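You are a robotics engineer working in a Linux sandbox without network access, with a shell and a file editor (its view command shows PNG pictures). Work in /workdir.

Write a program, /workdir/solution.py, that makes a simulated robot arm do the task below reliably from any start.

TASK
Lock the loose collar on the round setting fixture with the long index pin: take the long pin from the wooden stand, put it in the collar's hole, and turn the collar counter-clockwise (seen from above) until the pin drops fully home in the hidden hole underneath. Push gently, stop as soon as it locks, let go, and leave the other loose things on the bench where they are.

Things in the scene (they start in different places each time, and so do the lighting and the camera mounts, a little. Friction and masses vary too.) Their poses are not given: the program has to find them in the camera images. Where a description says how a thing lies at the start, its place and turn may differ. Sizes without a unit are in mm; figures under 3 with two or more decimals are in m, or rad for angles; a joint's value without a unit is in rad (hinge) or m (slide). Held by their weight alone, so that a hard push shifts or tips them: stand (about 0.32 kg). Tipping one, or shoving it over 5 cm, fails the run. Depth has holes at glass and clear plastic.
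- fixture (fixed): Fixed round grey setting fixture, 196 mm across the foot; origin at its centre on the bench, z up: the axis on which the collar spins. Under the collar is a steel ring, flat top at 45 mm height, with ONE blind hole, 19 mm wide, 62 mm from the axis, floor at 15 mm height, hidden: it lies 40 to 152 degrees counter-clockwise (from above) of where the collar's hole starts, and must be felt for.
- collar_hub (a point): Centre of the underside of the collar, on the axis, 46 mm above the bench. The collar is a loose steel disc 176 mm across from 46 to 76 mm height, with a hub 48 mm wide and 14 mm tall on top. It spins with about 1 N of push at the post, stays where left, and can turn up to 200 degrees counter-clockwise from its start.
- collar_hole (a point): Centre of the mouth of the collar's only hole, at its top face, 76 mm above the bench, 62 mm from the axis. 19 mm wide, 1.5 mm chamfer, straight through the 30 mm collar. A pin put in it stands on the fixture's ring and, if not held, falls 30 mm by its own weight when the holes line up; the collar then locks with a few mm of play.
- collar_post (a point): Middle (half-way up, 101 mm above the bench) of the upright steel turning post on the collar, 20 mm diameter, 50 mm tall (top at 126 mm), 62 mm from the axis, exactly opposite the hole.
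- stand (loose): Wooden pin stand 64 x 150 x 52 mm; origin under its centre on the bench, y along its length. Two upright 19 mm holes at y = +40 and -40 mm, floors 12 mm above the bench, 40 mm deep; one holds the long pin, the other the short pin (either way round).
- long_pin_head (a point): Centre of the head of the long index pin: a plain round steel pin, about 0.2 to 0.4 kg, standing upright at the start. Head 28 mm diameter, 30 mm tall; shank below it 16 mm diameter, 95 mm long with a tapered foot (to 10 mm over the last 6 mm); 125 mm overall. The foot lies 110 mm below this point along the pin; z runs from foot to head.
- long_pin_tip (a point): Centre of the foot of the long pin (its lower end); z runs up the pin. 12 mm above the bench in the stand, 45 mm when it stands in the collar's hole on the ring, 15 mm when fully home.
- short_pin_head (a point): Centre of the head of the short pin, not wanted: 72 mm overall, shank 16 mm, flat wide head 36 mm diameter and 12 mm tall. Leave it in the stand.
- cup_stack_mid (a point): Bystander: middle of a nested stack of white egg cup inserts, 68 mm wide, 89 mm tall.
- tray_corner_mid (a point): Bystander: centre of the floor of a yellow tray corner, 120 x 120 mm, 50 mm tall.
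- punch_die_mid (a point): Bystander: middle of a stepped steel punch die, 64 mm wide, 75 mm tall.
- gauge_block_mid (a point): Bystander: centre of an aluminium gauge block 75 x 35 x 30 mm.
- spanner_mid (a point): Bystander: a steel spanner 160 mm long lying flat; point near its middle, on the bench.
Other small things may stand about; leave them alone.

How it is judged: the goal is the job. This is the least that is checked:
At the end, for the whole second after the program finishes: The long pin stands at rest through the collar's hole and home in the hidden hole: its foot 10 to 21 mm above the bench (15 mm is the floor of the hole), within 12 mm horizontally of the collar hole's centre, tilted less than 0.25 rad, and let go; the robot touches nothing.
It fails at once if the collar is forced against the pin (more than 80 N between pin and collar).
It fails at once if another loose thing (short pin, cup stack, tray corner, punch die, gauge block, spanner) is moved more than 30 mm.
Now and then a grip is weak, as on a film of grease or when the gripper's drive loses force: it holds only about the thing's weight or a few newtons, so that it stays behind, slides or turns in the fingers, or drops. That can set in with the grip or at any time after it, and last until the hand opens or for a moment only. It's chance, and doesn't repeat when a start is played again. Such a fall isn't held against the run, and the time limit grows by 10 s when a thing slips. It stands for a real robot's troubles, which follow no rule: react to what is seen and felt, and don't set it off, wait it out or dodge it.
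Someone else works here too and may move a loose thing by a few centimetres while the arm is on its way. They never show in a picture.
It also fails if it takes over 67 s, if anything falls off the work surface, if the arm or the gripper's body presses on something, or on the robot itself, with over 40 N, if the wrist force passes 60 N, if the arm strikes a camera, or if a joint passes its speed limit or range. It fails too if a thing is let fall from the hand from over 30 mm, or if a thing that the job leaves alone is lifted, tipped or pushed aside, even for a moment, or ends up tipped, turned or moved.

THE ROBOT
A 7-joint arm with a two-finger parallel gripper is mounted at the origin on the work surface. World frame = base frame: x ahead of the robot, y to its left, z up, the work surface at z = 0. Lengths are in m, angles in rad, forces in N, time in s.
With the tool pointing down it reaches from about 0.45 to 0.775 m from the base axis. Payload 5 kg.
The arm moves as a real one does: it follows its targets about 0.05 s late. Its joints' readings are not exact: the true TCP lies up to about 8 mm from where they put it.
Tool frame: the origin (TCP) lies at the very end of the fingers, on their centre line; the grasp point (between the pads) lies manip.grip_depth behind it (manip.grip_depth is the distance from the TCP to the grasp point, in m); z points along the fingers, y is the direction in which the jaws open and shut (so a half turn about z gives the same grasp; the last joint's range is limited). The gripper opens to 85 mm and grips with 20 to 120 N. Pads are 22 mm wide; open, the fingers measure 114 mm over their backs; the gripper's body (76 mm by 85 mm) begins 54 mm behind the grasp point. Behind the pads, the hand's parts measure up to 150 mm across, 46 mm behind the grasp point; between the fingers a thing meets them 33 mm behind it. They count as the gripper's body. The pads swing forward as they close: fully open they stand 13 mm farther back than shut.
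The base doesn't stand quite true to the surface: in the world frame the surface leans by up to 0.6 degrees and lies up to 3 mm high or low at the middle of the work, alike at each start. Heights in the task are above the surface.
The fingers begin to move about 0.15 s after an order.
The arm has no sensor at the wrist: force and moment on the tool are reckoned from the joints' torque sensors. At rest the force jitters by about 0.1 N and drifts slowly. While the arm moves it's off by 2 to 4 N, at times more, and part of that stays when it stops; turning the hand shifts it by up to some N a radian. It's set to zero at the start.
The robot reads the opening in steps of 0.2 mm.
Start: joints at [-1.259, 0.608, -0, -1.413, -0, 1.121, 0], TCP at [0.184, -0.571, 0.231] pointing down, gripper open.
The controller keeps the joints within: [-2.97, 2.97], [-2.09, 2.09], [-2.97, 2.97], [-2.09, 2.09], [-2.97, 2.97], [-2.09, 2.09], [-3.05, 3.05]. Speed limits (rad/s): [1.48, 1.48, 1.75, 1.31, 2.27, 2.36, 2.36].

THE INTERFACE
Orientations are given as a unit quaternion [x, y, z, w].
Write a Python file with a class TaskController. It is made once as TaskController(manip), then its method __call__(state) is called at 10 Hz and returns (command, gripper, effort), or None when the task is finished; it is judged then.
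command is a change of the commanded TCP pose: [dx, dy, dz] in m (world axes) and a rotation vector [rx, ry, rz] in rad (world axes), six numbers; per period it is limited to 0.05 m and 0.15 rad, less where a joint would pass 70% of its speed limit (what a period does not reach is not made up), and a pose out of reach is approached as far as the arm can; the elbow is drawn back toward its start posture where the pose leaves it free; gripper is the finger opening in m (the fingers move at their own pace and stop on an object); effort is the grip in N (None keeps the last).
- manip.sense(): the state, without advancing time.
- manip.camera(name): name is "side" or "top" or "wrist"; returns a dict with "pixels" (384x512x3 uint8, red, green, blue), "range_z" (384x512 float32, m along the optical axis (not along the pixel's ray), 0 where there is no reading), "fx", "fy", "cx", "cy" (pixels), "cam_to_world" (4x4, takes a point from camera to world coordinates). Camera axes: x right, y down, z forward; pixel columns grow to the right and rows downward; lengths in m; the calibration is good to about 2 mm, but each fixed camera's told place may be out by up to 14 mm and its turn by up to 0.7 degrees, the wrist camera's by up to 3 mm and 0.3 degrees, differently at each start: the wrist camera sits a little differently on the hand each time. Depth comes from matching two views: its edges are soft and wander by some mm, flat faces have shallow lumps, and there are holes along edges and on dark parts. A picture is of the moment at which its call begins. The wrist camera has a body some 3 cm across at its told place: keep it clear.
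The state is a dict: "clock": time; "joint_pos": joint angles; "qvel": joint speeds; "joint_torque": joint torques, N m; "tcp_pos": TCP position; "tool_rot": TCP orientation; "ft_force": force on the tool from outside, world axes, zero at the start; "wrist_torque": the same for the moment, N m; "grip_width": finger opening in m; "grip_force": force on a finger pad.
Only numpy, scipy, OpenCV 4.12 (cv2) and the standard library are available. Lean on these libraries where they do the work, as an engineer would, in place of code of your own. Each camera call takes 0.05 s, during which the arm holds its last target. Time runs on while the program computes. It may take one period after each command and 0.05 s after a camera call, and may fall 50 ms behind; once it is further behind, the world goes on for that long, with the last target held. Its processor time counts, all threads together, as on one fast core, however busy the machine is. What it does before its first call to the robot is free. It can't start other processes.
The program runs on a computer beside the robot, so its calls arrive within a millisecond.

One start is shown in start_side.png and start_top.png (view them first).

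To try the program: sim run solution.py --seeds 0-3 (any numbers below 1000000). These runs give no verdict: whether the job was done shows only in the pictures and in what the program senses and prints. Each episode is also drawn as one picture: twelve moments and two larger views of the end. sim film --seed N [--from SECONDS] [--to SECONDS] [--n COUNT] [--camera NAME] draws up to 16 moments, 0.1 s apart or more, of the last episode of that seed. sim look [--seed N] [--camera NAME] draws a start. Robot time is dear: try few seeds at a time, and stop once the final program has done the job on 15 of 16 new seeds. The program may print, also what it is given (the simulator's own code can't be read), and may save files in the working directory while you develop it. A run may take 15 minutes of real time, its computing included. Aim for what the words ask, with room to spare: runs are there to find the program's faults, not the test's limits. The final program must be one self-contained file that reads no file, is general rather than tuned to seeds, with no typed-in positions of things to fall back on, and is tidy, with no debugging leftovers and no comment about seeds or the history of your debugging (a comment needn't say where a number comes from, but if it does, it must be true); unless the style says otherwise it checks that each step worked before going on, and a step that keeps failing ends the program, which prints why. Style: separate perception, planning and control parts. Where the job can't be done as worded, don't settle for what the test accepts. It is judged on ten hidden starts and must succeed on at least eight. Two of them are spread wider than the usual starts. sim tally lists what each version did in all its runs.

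View /workdir/start_side.png

View /workdir/start_top.png

```bash
cd /workdir; ls -la; sim --help; sim run --help; nproc; python3 -V
```

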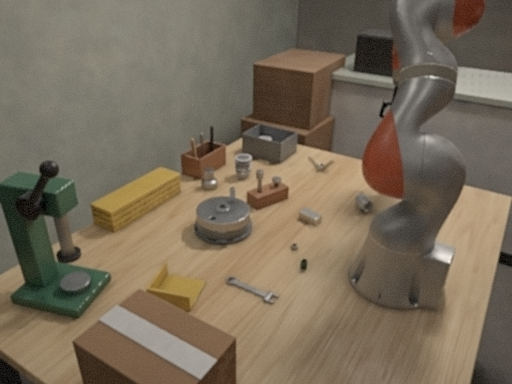

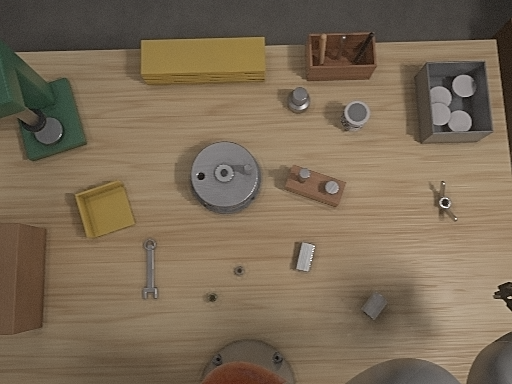

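```text
total 552
drwxr-xr-x  3 agent agent   4096 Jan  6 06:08 .
drwxr-xr-x 23 root  root    4096 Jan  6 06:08 ..
drwxr-xr-x  2 agent agent   4096 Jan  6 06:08 pics
-rw-r--r--  1 agent agent 280032 Jan  1  1970 start_side.png
-rw-r--r--  1 agent agent 269994 Jan  1  1970 start_top.png
usage: sim [-h] {run,look,film,tally} ...

positional arguments:
  {run,look,film,tally}

options:
  -h, --help            show this help message and exit
usage: sim run [-h] [--seeds SEEDS] [--film] program

positional arguments:
  program

options:
  -h, --help     show this help message and exit
  --seeds SEEDS
  --film
4
Python 3.13.15
```

```bash
cd /workdir; sim look --help; sim film --help; sim tally; mkdir -p dev; cat > dev/cap.py <<'E'
import numpy as np, pickle, os, time
class TaskController:
    def __init__(s,m):
        s.m=m
        print([a for a in dir(m) if not a.startswith('_')], m.grip_depth)
    def __call__(s,st):
        d={n:s.m.camera(n) for n in ('top','side','wrist')}
        d['state']=st
        print(st)
        for n in ('top','side','wrist'): print(n,{k:v for k,v in d[n].items() if k not in('pixels','range_z')})
        i=len([f for f in os.listdir('/workdir/dev') if f.startswith('cap_')])
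        pickle.dump(d,open(f'/workdir/dev/cap_{i}.pkl','wb'))
        return None
E
time sim run dev/cap.py --seeds 0; ls dev pics
```

```text
usage: sim look [-h] [--seed SEED] [--camera CAMERA]

options:
  -h, --help       show this help message and exit
  --seed SEED
  --camera CAMERA
usage: sim film [-h] [--seed SEED] [--from START] [--to STOP] [--n N]
                [--camera CAMERA]

options:
  -h, --help       show this help message and exit
  --seed SEED
  --from START
  --to STOP
  --n N
  --camera CAMERA
no runs yet
seed 0: ran (1.45 s)
  peaks (forces smoothed over 0.04 s; joint_speed as a share of its limit): {'wrist_N': 0.03, 'joint_speed': 0.0}
  printed:
    ['MotionError', 'camera', 'grip_depth', 'sense'] 0.0187
    {'clock': 0.0, 'joint_pos': array([-1.25900207e+00,  6.07799161e-01,  3.72797442e-06, -1.41319888e+00,
           -7.47368996e-08,  1.12059616e+00,  3.48240606e-06]), 'qvel': array([-8.55398193e-04, -7.47272069e-04, -1.31638400e-03, -3.77572658e-04,
            8.38173533e-04,  1.73059094e-03, -6.90731171e-05]), 'joint_torque': array([ 8.14418614e-03, -5.84891310e+01, -4.11219419e-01,  2.37101617e+01,
           -6.33467284e-01,  3.75728466e-02,  9.79302345e-03]), 'tcp_pos': array([ 0.18405886, -0.57106006,  0.231322  ]), 'tool_rot': array([ 8.08321255e-01, -5.88741666e-01, -1.86408314e-08, -1.28881860e-06]), 'ft_force': array([0., 0., 0.]), 'wrist_torque': array([-0.0036803 , -0.00238055, -0.00553575]), 'grip_force': 0.0, 'grip_width': 0.08543200000000001}
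    top {'fx': 488.22064281754973, 'fy': 488.22064281754973, 'cx': 254.93595649431066, 'cy': 190.50781830768048, 'cam_to_world': array([[-0.01300599, -0.98675407,  0.16170109,  0.30972405],
           [-0.99988808,  0.01163858, -0.00940078, -0.02831853],
           [ 0.00739429, -0.16180526, -0.98679501,  1.33605331],
           [ 0.        ,  0.        ,  0.        ,  1.        ]])}
    side {'fx': 438.7459272745749, 'fy': 438.7459272745749, 'cx': 250.4652185462531, 'cy': 194.69671899483052, 'cam_to_world': array([[-0.84262995, -0.27357645,  0.46382183, -0.16056767],
           [-0.53808825,  0.39437726, -0.74493464,  1.03865628],
           [ 0.02087579, -0.87728131, -0.47952237,  0.77016833],
           [ 0.        ,  0.        ,  0.        ,  1.        ]])}
    wrist {'fx': 354.90426994802704, 'fy': 354.90426994802704, 'cx': 260.8520163973868, 'cy': 191.5626956982137, 'cam_to_world': array([[-0.95174858, -0.29507557, -0.08429148,  0.18645698],
           [-0.30687629,  0.91400689,  0.26536456, -0.64276627],
           [-0.0012596 ,  0.2784274 , -0.96045645,  0.3735551 ],
           [ 0.        ,  0.        ,  0.        ,  1.        ]])}
1 run
dev:
cap.py
cap_0.pkl

pics:

real	0m8.604s
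user	0m0.068s
sys	0m0.002s
```

```bash
cd /workdir; sim run dev/cap.py --seeds 1-7 | grep -c ran; cat > dev/v.py <<'E'
import pickle,numpy as np,cv2
ims=[];
for i in range(8):
    d=pickle.load(open(f'dev/cap_{i}.pkl','rb'))
    ims.append(cv2.cvtColor(d['top']['pixels'],cv2.COLOR_RGB2BGR))
    print(d['top']['cam_to_world'][:3,3],d['side']['cam_to_world'][:3,3])
cv2.imwrite('dev/a.png',np.vstack([np.hstack(ims[i:i+3]) for i in (0,3)]+[np.hstack(ims[6:8]+[cv2.cvtColor(d['wrist']['pixels'],cv2.COLOR_RGB2BGR)])]))
def cloud(c):
    v,u=np.mgrid[:384,:512];z=c['range_z']
    P=np.stack([(u-c['cx'])/c['fx']*z,(v-c['cy'])/c['fy']*z,z],-1)
    return P@c['cam_to_world'][:3,:3].T+c['cam_to_world'][:3,3]
o=[]
for i in range(2):
  d=pickle.load(open(f'dev/cap_{i}.pkl','rb'))
  r=[]
  for n in ('top','side','wrist'):
    P=cloud(d[n]);im=cv2.applyColorMap(np.clip((P[...,2]+.02)/.17*255,0,255).astype(np.uint8),cv2.COLORMAP_TURBO);im[d[n]['range_z']==0]=0
    r.append(im)
  o.append(np.hstack(r))
cv2.imwrite('dev/b.png',np.vstack(o))
E
python3 dev/v.py; ls pics
```

View /workdir/dev/a.png

View /workdir/dev/b.png

```text
7
[ 0.30972405 -0.02831853  1.33605331] [-0.16056767  1.03865628  0.77016833]
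[ 0.30071274 -0.00140616  1.36481445] [-0.16236262  1.06126718  0.808568  ]
[ 0.3128129  -0.01771108  1.3641672 ] [-0.18120793  1.07020827  0.77439087]
[ 0.28229663 -0.01462949  1.35061978] [-0.16080628  1.05225481  0.78545824]
[ 0.28499337 -0.02889427  1.35061129] [-0.14557037  1.02245547  0.80044966]
[ 0.32003639 -0.02941051  1.34883455] [-0.16373477  1.04685488  0.78967104]
[ 0.27710743 -0.02837611  1.33678812] [-0.18101378  1.0390202   0.79544531]
[ 0.29642256 -0.00546405  1.34050101] [-0.18220078  1.0482248   0.79532946]
```

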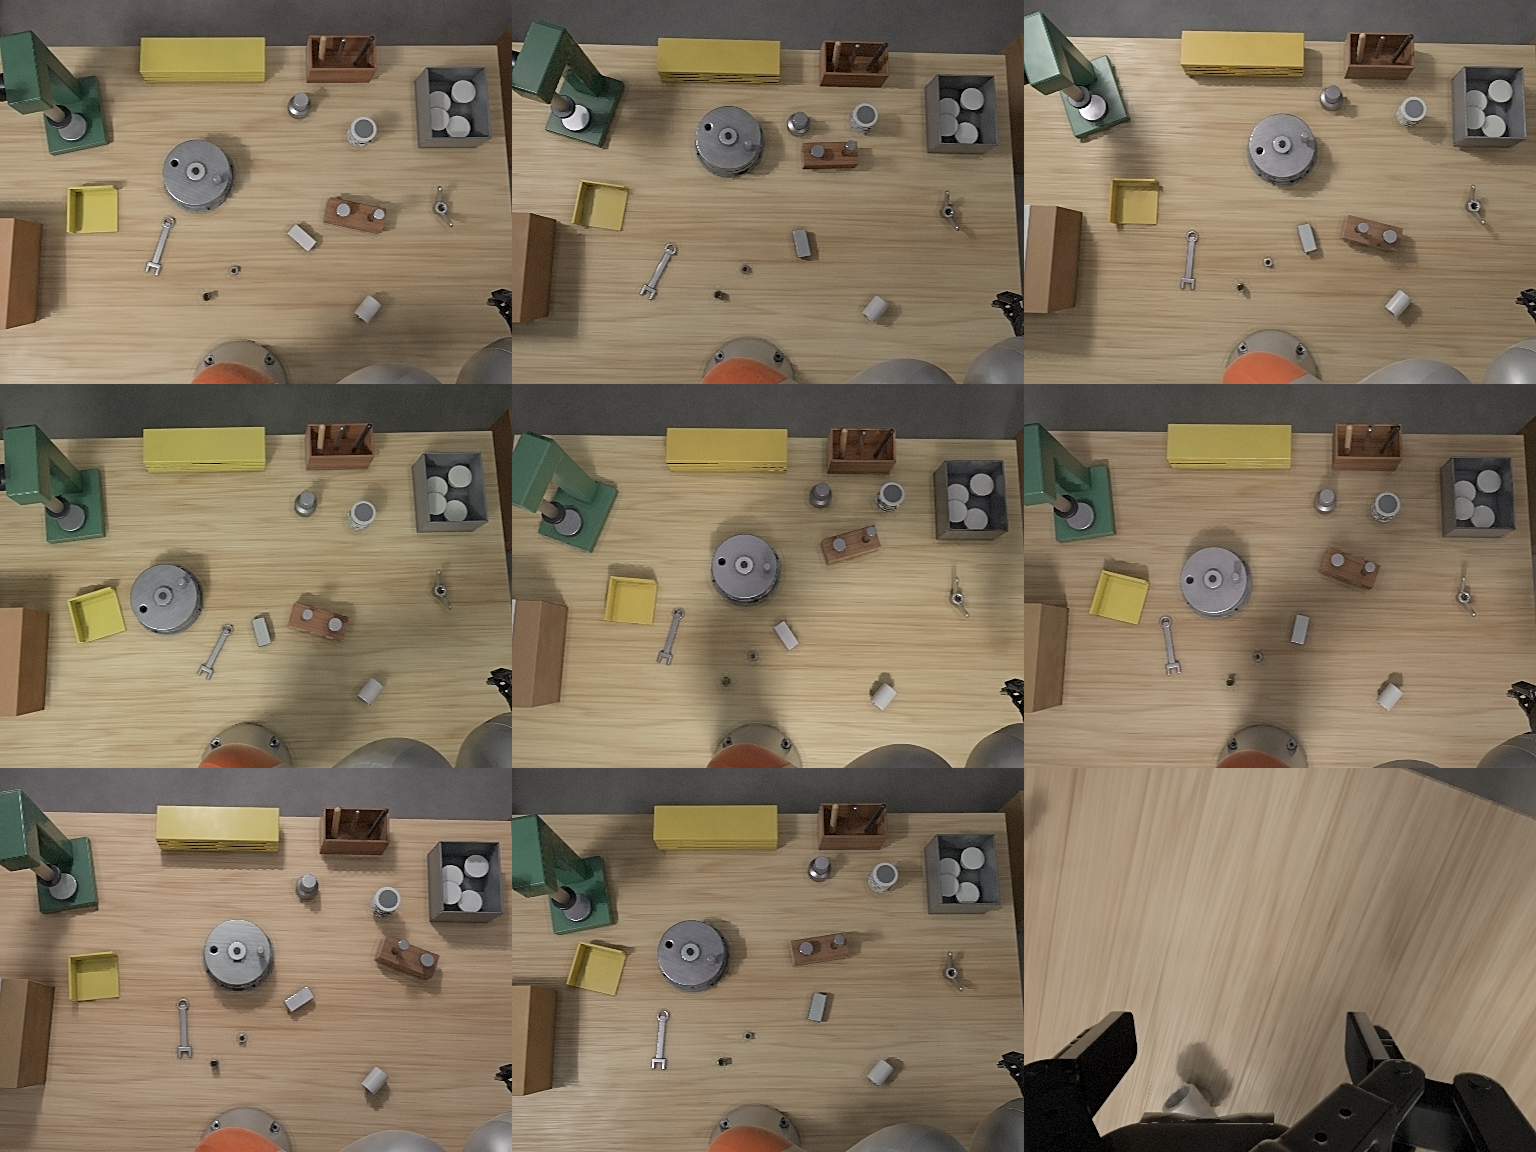

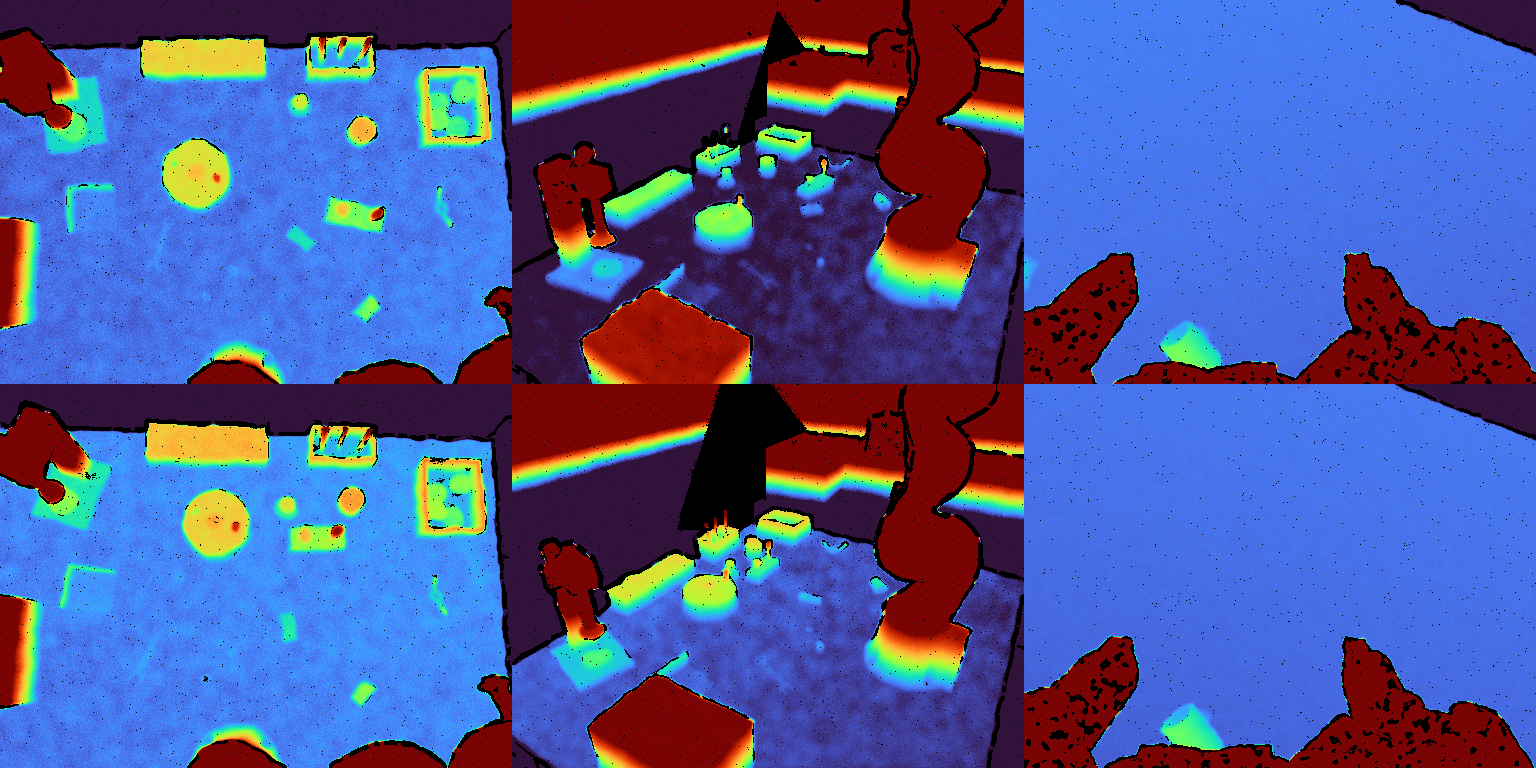

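```bash
cd /workdir; cat > dev/base.py <<'E'
import numpy as np, cv2, pickle
from scipy import ndimage
from scipy.spatial.transform import Rotation as Rot
cv2.setNumThreads(1)
def cloud(c):
    z=c['range_z'];v,u=np.mgrid[:z.shape[0],:z.shape[1]]
    P=np.stack([(u-c['cx'])/c['fx']*z,(v-c['cy'])/c['fy']*z,z],-1)
    return P@c['cam_to_world'][:3,:3].T+c['cam_to_world'][:3,3]
def coarse(c):
    P=cloud(c)[c['range_z']>0]
    P=P[(P[:,0]>.25)&(P[:,0]<.9)&(abs(P[:,1])<.6)]
    Q=P[::7];k=abs(Q[:,2]-np.median(Q[:,2]))<.02
    for t in(.01,.006,.005):
        w=np.linalg.lstsq(np.c_[Q[k,:2],np.ones(k.sum())],Q[k,2],rcond=None)[0];k=abs(Q[:,2]-Q[:,:2]@w[:2]-w[2])<t
    P[:,2]-=P[:,:2]@w[:2]+w[2]
    g=.004;ij=((P[:,:2]-[.25,-.6])/g).astype(int);H=np.full((164,301),-1,np.float32);np.maximum.at(H,tuple(ij.T),P[:,2])
    y,x=np.mgrid[-28:29,-28:29]*g;r=np.hypot(x,y)
    K=((r<.082)/(r<.082).sum()-((r>.098)&(r<.112))/((r>.098)&(r<.112)).sum()).astype(np.float32)
    S=cv2.filter2D((abs(H-.078)<.016).astype(np.float32),-1,K);i=np.unravel_index(S.argmax(),S.shape);fc=(np.array(i)+.5)*g+[.25,-.6]
    d=np.hypot(*(P[:,:2]-fc).T);post=P[(d<.08)&(d>.04)&(P[:,2]>.1)][:,:2].mean(0)
    L,n=ndimage.label(ndimage.binary_dilation(H>.11));best=[]
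    for l in range(1,n+1):
        ii=np.argwhere((L==l)&(H>.11));p=(ii.mean(0)+.5)*g+[.25,-.6]
        if len(ii)>90 or np.hypot(*(p-fc))<.1: continue
        N=P[np.hypot(*(P[:,:2]-p).T)<.14];best.append(((abs(N[:,2]-.052)<.008).sum(),p,len(ii),H[L==l].max()))
    best.sort(key=lambda b:-b[0])
    return fc,post,best[0][1],S.max(),best
def down(yaw): return Rot.from_euler('z',yaw)*Rot.from_euler('x',np.pi)
class Base:
    def __init__(s,m):
        s.m=m;s.st=m.sense();s.p=s.st['tcp_pos'].copy();s.R=Rot.from_quat(s.st['tool_rot']);s.w=.085;s.e=40;s.g=s.run();s.log=[];s.pics={}
    def __call__(s,st):
        s.st=st;s.log.append(dict(st,cp=s.p.copy()))
        r=next(s.g,None)
        if r is None:
            import os
            i=len([f for f in os.listdir('/workdir/dev') if f.startswith(s.name+'_')])
            pickle.dump((s.pics,s.log),open(f'/workdir/dev/{s.name}_{i}.pkl','wb'))
        return r
    def step(s,p,R):
        c=np.r_[p-s.p,(R*s.R.inv()).as_rotvec()];s.p=np.array(p);s.R=R;return c,s.w,s.e
    def move(s,p,R=None,v=.3,w=.8):
        R=s.R if R is None else R;p0,R0=s.p.copy(),s.R;rv=(R*R0.inv()).as_rotvec();p=np.array(p)
        n=int(max(np.linalg.norm(p-p0)/v*1.5,np.linalg.norm(rv)/w*1.5,.4)*10)+1
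        for i in range(1,n+1):
            t=i/n;t=t*t*(3-2*t);yield s.step(p0+t*(p-p0),Rot.from_rotvec(rv*t)*R0)
    def wait(s,n):
        for _ in range(n): yield s.step(s.p,s.R)
    def snap(s,k,n='wrist'):
        s.pics[k]=dict(s.m.camera(n),st=s.m.sense())
E
cat > dev/t1.py <<'E'
import sys;sys.path.insert(0,'dev')
from base import *
for i in range(8):
    print(coarse(pickle.load(open(f'dev/cap_{i}.pkl','rb'))['top']))
E
python3 dev/t1.py
cat dev/base.py - > dev/p1.py <<'E'
class TaskController(Base):
    name='p1'
    def run(s):
        fc,post,pin,_,_=coarse(s.m.camera('top'));hole=2*fc-post
        yield from s.move([*fc,.24],down(0));yield from s.wait(3);s.snap('f0')
        yield from s.move([*fc,.24],down(np.pi/2));yield from s.wait(3);s.snap('f90')
        yield from s.move([*hole,.2],down(0));yield from s.wait(3);s.snap('h')
        yield from s.move([*pin,.22],down(0));yield from s.wait(3);s.snap('p')
        yield from s.move([*pin,.16],down(0));yield from s.wait(3);s.snap('p2')
        print(s.st['tcp_pos']-s.p)
E
time sim run dev/p1.py --seeds 0-1
cat > dev/show.py <<'E'
import sys;sys.path.insert(0,'dev')
from base import *
pics,log=pickle.load(open(sys.argv[1],'rb'));ks=sys.argv[2:] or list(pics)
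t=[]
for k in ks:
    c=pics[k];P=cloud(c);im=cv2.applyColorMap(np.clip((P[...,2]+.01)/.2*255,0,255).astype(np.uint8),cv2.COLORMAP_TURBO);im[c['range_z']==0]=0
    t.append(np.hstack([c['pixels'][...,::-1],im]))
if len(t)%2:t.append(t[0]*0)
cv2.imwrite('dev/a.png',np.vstack([np.hstack(t[i:i+2]) for i in range(0,len(t),2)]))
E
python3 dev/show.py dev/p1_0.pkl
```

View /workdir/dev/a.png

```text
(array([0.564, 0.114]), array([0.54315795, 0.05798579]), array([ 0.44571429, -0.34382857]), np.float32(0.9657274), [(np.int64(856), array([ 0.44571429, -0.34382857]), 35, np.float32(0.14153142)), (np.int64(529), array([0.756, 0.534]), 1, np.float32(0.27967235)), (np.int64(366), array([0.78171429, 0.55171429]), 7, np.float32(0.2564754)), (np.int64(255), array([ 0.89533333, -0.27266667]), 6, np.float32(0.15344656)), (np.int64(242), array([ 0.8965, -0.2215]), 8, np.float32(0.15009746)), (np.int64(225), array([ 0.89057143, -0.338     ]), 14, np.float32(0.16542749)), (np.int64(142), array([0.86 , 0.478]), 1, np.float32(0.28394055)), (np.int64(133), array([0.448, 0.598]), 1, np.float32(0.11015534)), (np.int64(121), array([0.798, 0.578]), 2, np.float32(0.19568807)), (np.int64(59), array([0.81666667, 0.59266667]), 6, np.float32(0.17932619)), (np.int64(0), array([ 0.258, -0.546]), 22, np.float32(0.34279507))])
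(array([0.664, 0.07 ]), array([0.63997105, 0.01795538]), array([ 0.63365854, -0.24853659]), np.float32(0.9451638), [(np.int64(825), array([ 0.63365854, -0.24853659]), 41, np.float32(0.13990681)), (np.int64(439), array([0.798, 0.555]), 4, np.float32(0.3005677)), (np.int64(386), array([0.744, 0.594]), 1, np.float32(0.12508166)), (np.int64(324), array([0.824, 0.562]), 1, np.float32(0.24802382)), (np.int64(286), array([0.844, 0.526]), 1, np.float32(0.27809718)), (np.int64(223), array([ 0.9  , -0.268]), 2, np.float32(0.13352671)), (np.int64(194), array([ 0.89714286, -0.33342857]), 7, np.float32(0.16061452)), (np.int64(177), array([ 0.898, -0.216]), 4, np.float32(0.14325759)), (np.int64(171), array([0.856, 0.534]), 1, np.float32(0.26159078)), (np.int64(163), array([0.868, 0.49 ]), 1, np.float32(0.28462622)), (np.int64(103), array([0.888, 0.484]), 2, np.float32(0.23134965)), (np.int64(98), array([0.872, 0.55 ]), 1, np.float32(0.22800235)), (np.int64(84), array([0.8464, 0.5732]), 5, np.float32(0.23100722)), (np.int64(38), array([0.86, 0.59]), 1, np.float32(0.18950681)), (np.int64(0), array([ 0.26  , -0.5525]), 40, np.float32(0.34899744))])
(array([ 0.616, -0.018]), array([ 0.63393651, -0.08385119]), array([ 0.39761905, -0.23085714]), np.float32(0.9581112), [(np.int64(828), array([ 0.39761905, -0.23085714]), 42, np.float32(0.14050049)), (np.int64(450), array([0.732, 0.594]), 1, np.float32(0.111192085)), (np.int64(447), array([0.72 , 0.578]), 1, np.float32(0.15264063)), (np.int64(271), array([ 0.89022222, -0.28066667]), 9, np.float32(0.15169251)), (np.int64(239), array([ 0.888     , -0.34342857]), 14, np.float32(0.17067388)), (np.int64(239), array([ 0.894 , -0.2288]), 10, np.float32(0.1532196)), (np.int64(87), array([0.88114286, 0.56485714]), 7, np.float32(0.27315116)), (np.int64(78), array([0.894, 0.58 ]), 2, np.float32(0.24448074)), (np.int64(0), array([ 0.25688889, -0.55844444]), 18, np.float32(0.3442701))])
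(array([0.448, 0.23 ]), array([0.48251825, 0.17662489]), array([ 0.392     , -0.14590244]), np.float32(0.9573496), [(np.int64(763), array([ 0.392     , -0.14590244]), 41, np.float32(0.14360763)), (np.int64(364), array([0.784, 0.558]), 1, np.float32(0.2936403)), (np.int64(363), array([0.76266667, 0.58466667]), 3, np.float32(0.25728598)), (np.int64(264), array([0.796, 0.562]), 1, np.float32(0.29251948)), (np.int64(262), array([ 0.88547368, -0.25652632]), 19, np.float32(0.1552882)), (np.int64(233), array([ 0.87973333, -0.31853333]), 15, np.float32(0.16625977)), (np.int64(206), array([ 0.88457143, -0.19714286]), 14, np.float32(0.14992675)), (np.int64(124), array([0.832, 0.566]), 1, np.float32(0.28202838)), (np.int64(0), array([ 0.252, -0.542]), 3, np.float32(0.28504056))])
(array([0.528, 0.042]), array([ 0.52165571, -0.01561033]), array([ 0.60962162, -0.28405405]), np.float32(0.95887285), [(np.int64(832), array([ 0.60962162, -0.28405405]), 37, np.float32(0.14002429)), (np.int64(259), array([0.776, 0.594]), 1, np.float32(0.26228002)), (np.int64(257), array([ 0.88523077, -0.27461538]), 13, np.float32(0.14830576)), (np.int64(230), array([ 0.884     , -0.21990476]), 21, np.float32(0.14840047)), (np.int64(226), array([ 0.87822222, -0.34111111]), 18, np.float32(0.16552402)), (np.int64(210), array([0.792, 0.574]), 1, np.float32(0.27511522)), (np.int64(185), array([0.804, 0.546]), 1, np.float32(0.2900243)), (np.int64(119), array([0.80666667, 0.59266667]), 3, np.float32(0.24387743))])
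(array([0.496, 0.126]), array([0.50221153, 0.06931457]), array([ 0.528 , -0.2695]), np.float32(0.97029704), [(np.int64(749), array([ 0.528 , -0.2695]), 40, np.float32(0.1433162)), (np.int64(264), array([ 0.88914286, -0.27371429]), 14, np.float32(0.15371971)), (np.int64(232), array([ 0.88575, -0.33975]), 16, np.float32(0.16960391)), (np.int64(213), array([ 0.89166667, -0.21833333]), 12, np.float32(0.15278938)), (np.int64(134), array([0.848, 0.538]), 3, np.float32(0.11437138)), (np.int64(25), array([0.876, 0.598]), 1, np.float32(0.17343996)), (np.int64(0), array([ 0.25366667, -0.55933333]), 12, np.float32(0.33835143))])
(array([0.528, 0.038]), array([ 0.52540328, -0.02469401]), array([ 0.54690909, -0.38830303]), np.float32(0.9680122), [(np.int64(893), array([ 0.54690909, -0.38830303]), 33, np.float32(0.1417117)), (np.int64(524), array([0.72 , 0.598]), 1, np.float32(0.1294652)), (np.int64(273), array([ 0.892     , -0.27311111]), 9, np.float32(0.14771675)), (np.int64(240), array([ 0.88866667, -0.33733333]), 12, np.float32(0.17003419)), (np.int64(223), array([ 0.89418182, -0.21981818]), 11, np.float32(0.15336673)), (np.int64(192), array([0.83714286, 0.57171429]), 7, np.float32(0.32395744)), (np.int64(0), array([ 0.2555, -0.546 ]), 8, np.float32(0.32672772))])
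(array([0.52 , 0.166]), array([0.49599902, 0.10716947]), array([ 0.54141176, -0.21858824]), np.float32(0.9619193), [(np.int64(828), array([ 0.54141176, -0.21858824]), 34, np.float32(0.1425963)), (np.int64(486), array([0.668, 0.546]), 1, np.float32(0.14524128)), (np.int64(478), array([0.666, 0.56 ]), 2, np.float32(0.13922724)), (np.int64(423), array([0.664, 0.586]), 1, np.float32(0.17611086)), (np.int64(332), array([0.672, 0.598]), 1, np.float32(0.15389575)), (np.int64(272), array([ 0.8848, -0.2756]), 5, np.float32(0.15018515)), (np.int64(235), array([ 0.89555556, -0.22777778]), 9, np.float32(0.15068457)), (np.int64(222), array([ 0.88842105, -0.34515789]), 19, np.float32(0.16651794)), (np.int64(99), array([0.836, 0.57 ]), 1, np.float32(0.23015)), (np.int64(67), array([0.842, 0.584]), 2, np.float32(0.21733844)), (np.int64(0), array([ 0.25323077, -0.55246154]), 13, np.float32(0.3424548))])
seed 0: ran (16.3 s)
  peaks (forces smoothed over 0.04 s; joint_speed as a share of its limit): {'wrist_N': 2.34, 'joint_speed': 0.35}
  printed:
    [-3.65822516e-06 -8.17931048e-07 -6.40308338e-06]
seed 1: ran (16.27 s, 0.17 s of it while the program computed)
  peaks (forces smoothed over 0.04 s; joint_speed as a share of its limit): {'wrist_N': 3.4, 'joint_speed': 0.4}
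  printed:
    [ 0.0103654  -0.00564129  0.00580413]
seed 0 drawn, picture: /workdir/pics/film_10_0.png
seed 1 drawn, picture: /workdir/pics/film_10_1.png
2 run

real	0m30.892s
user	0m0.037s
sys	0m0.012s
```

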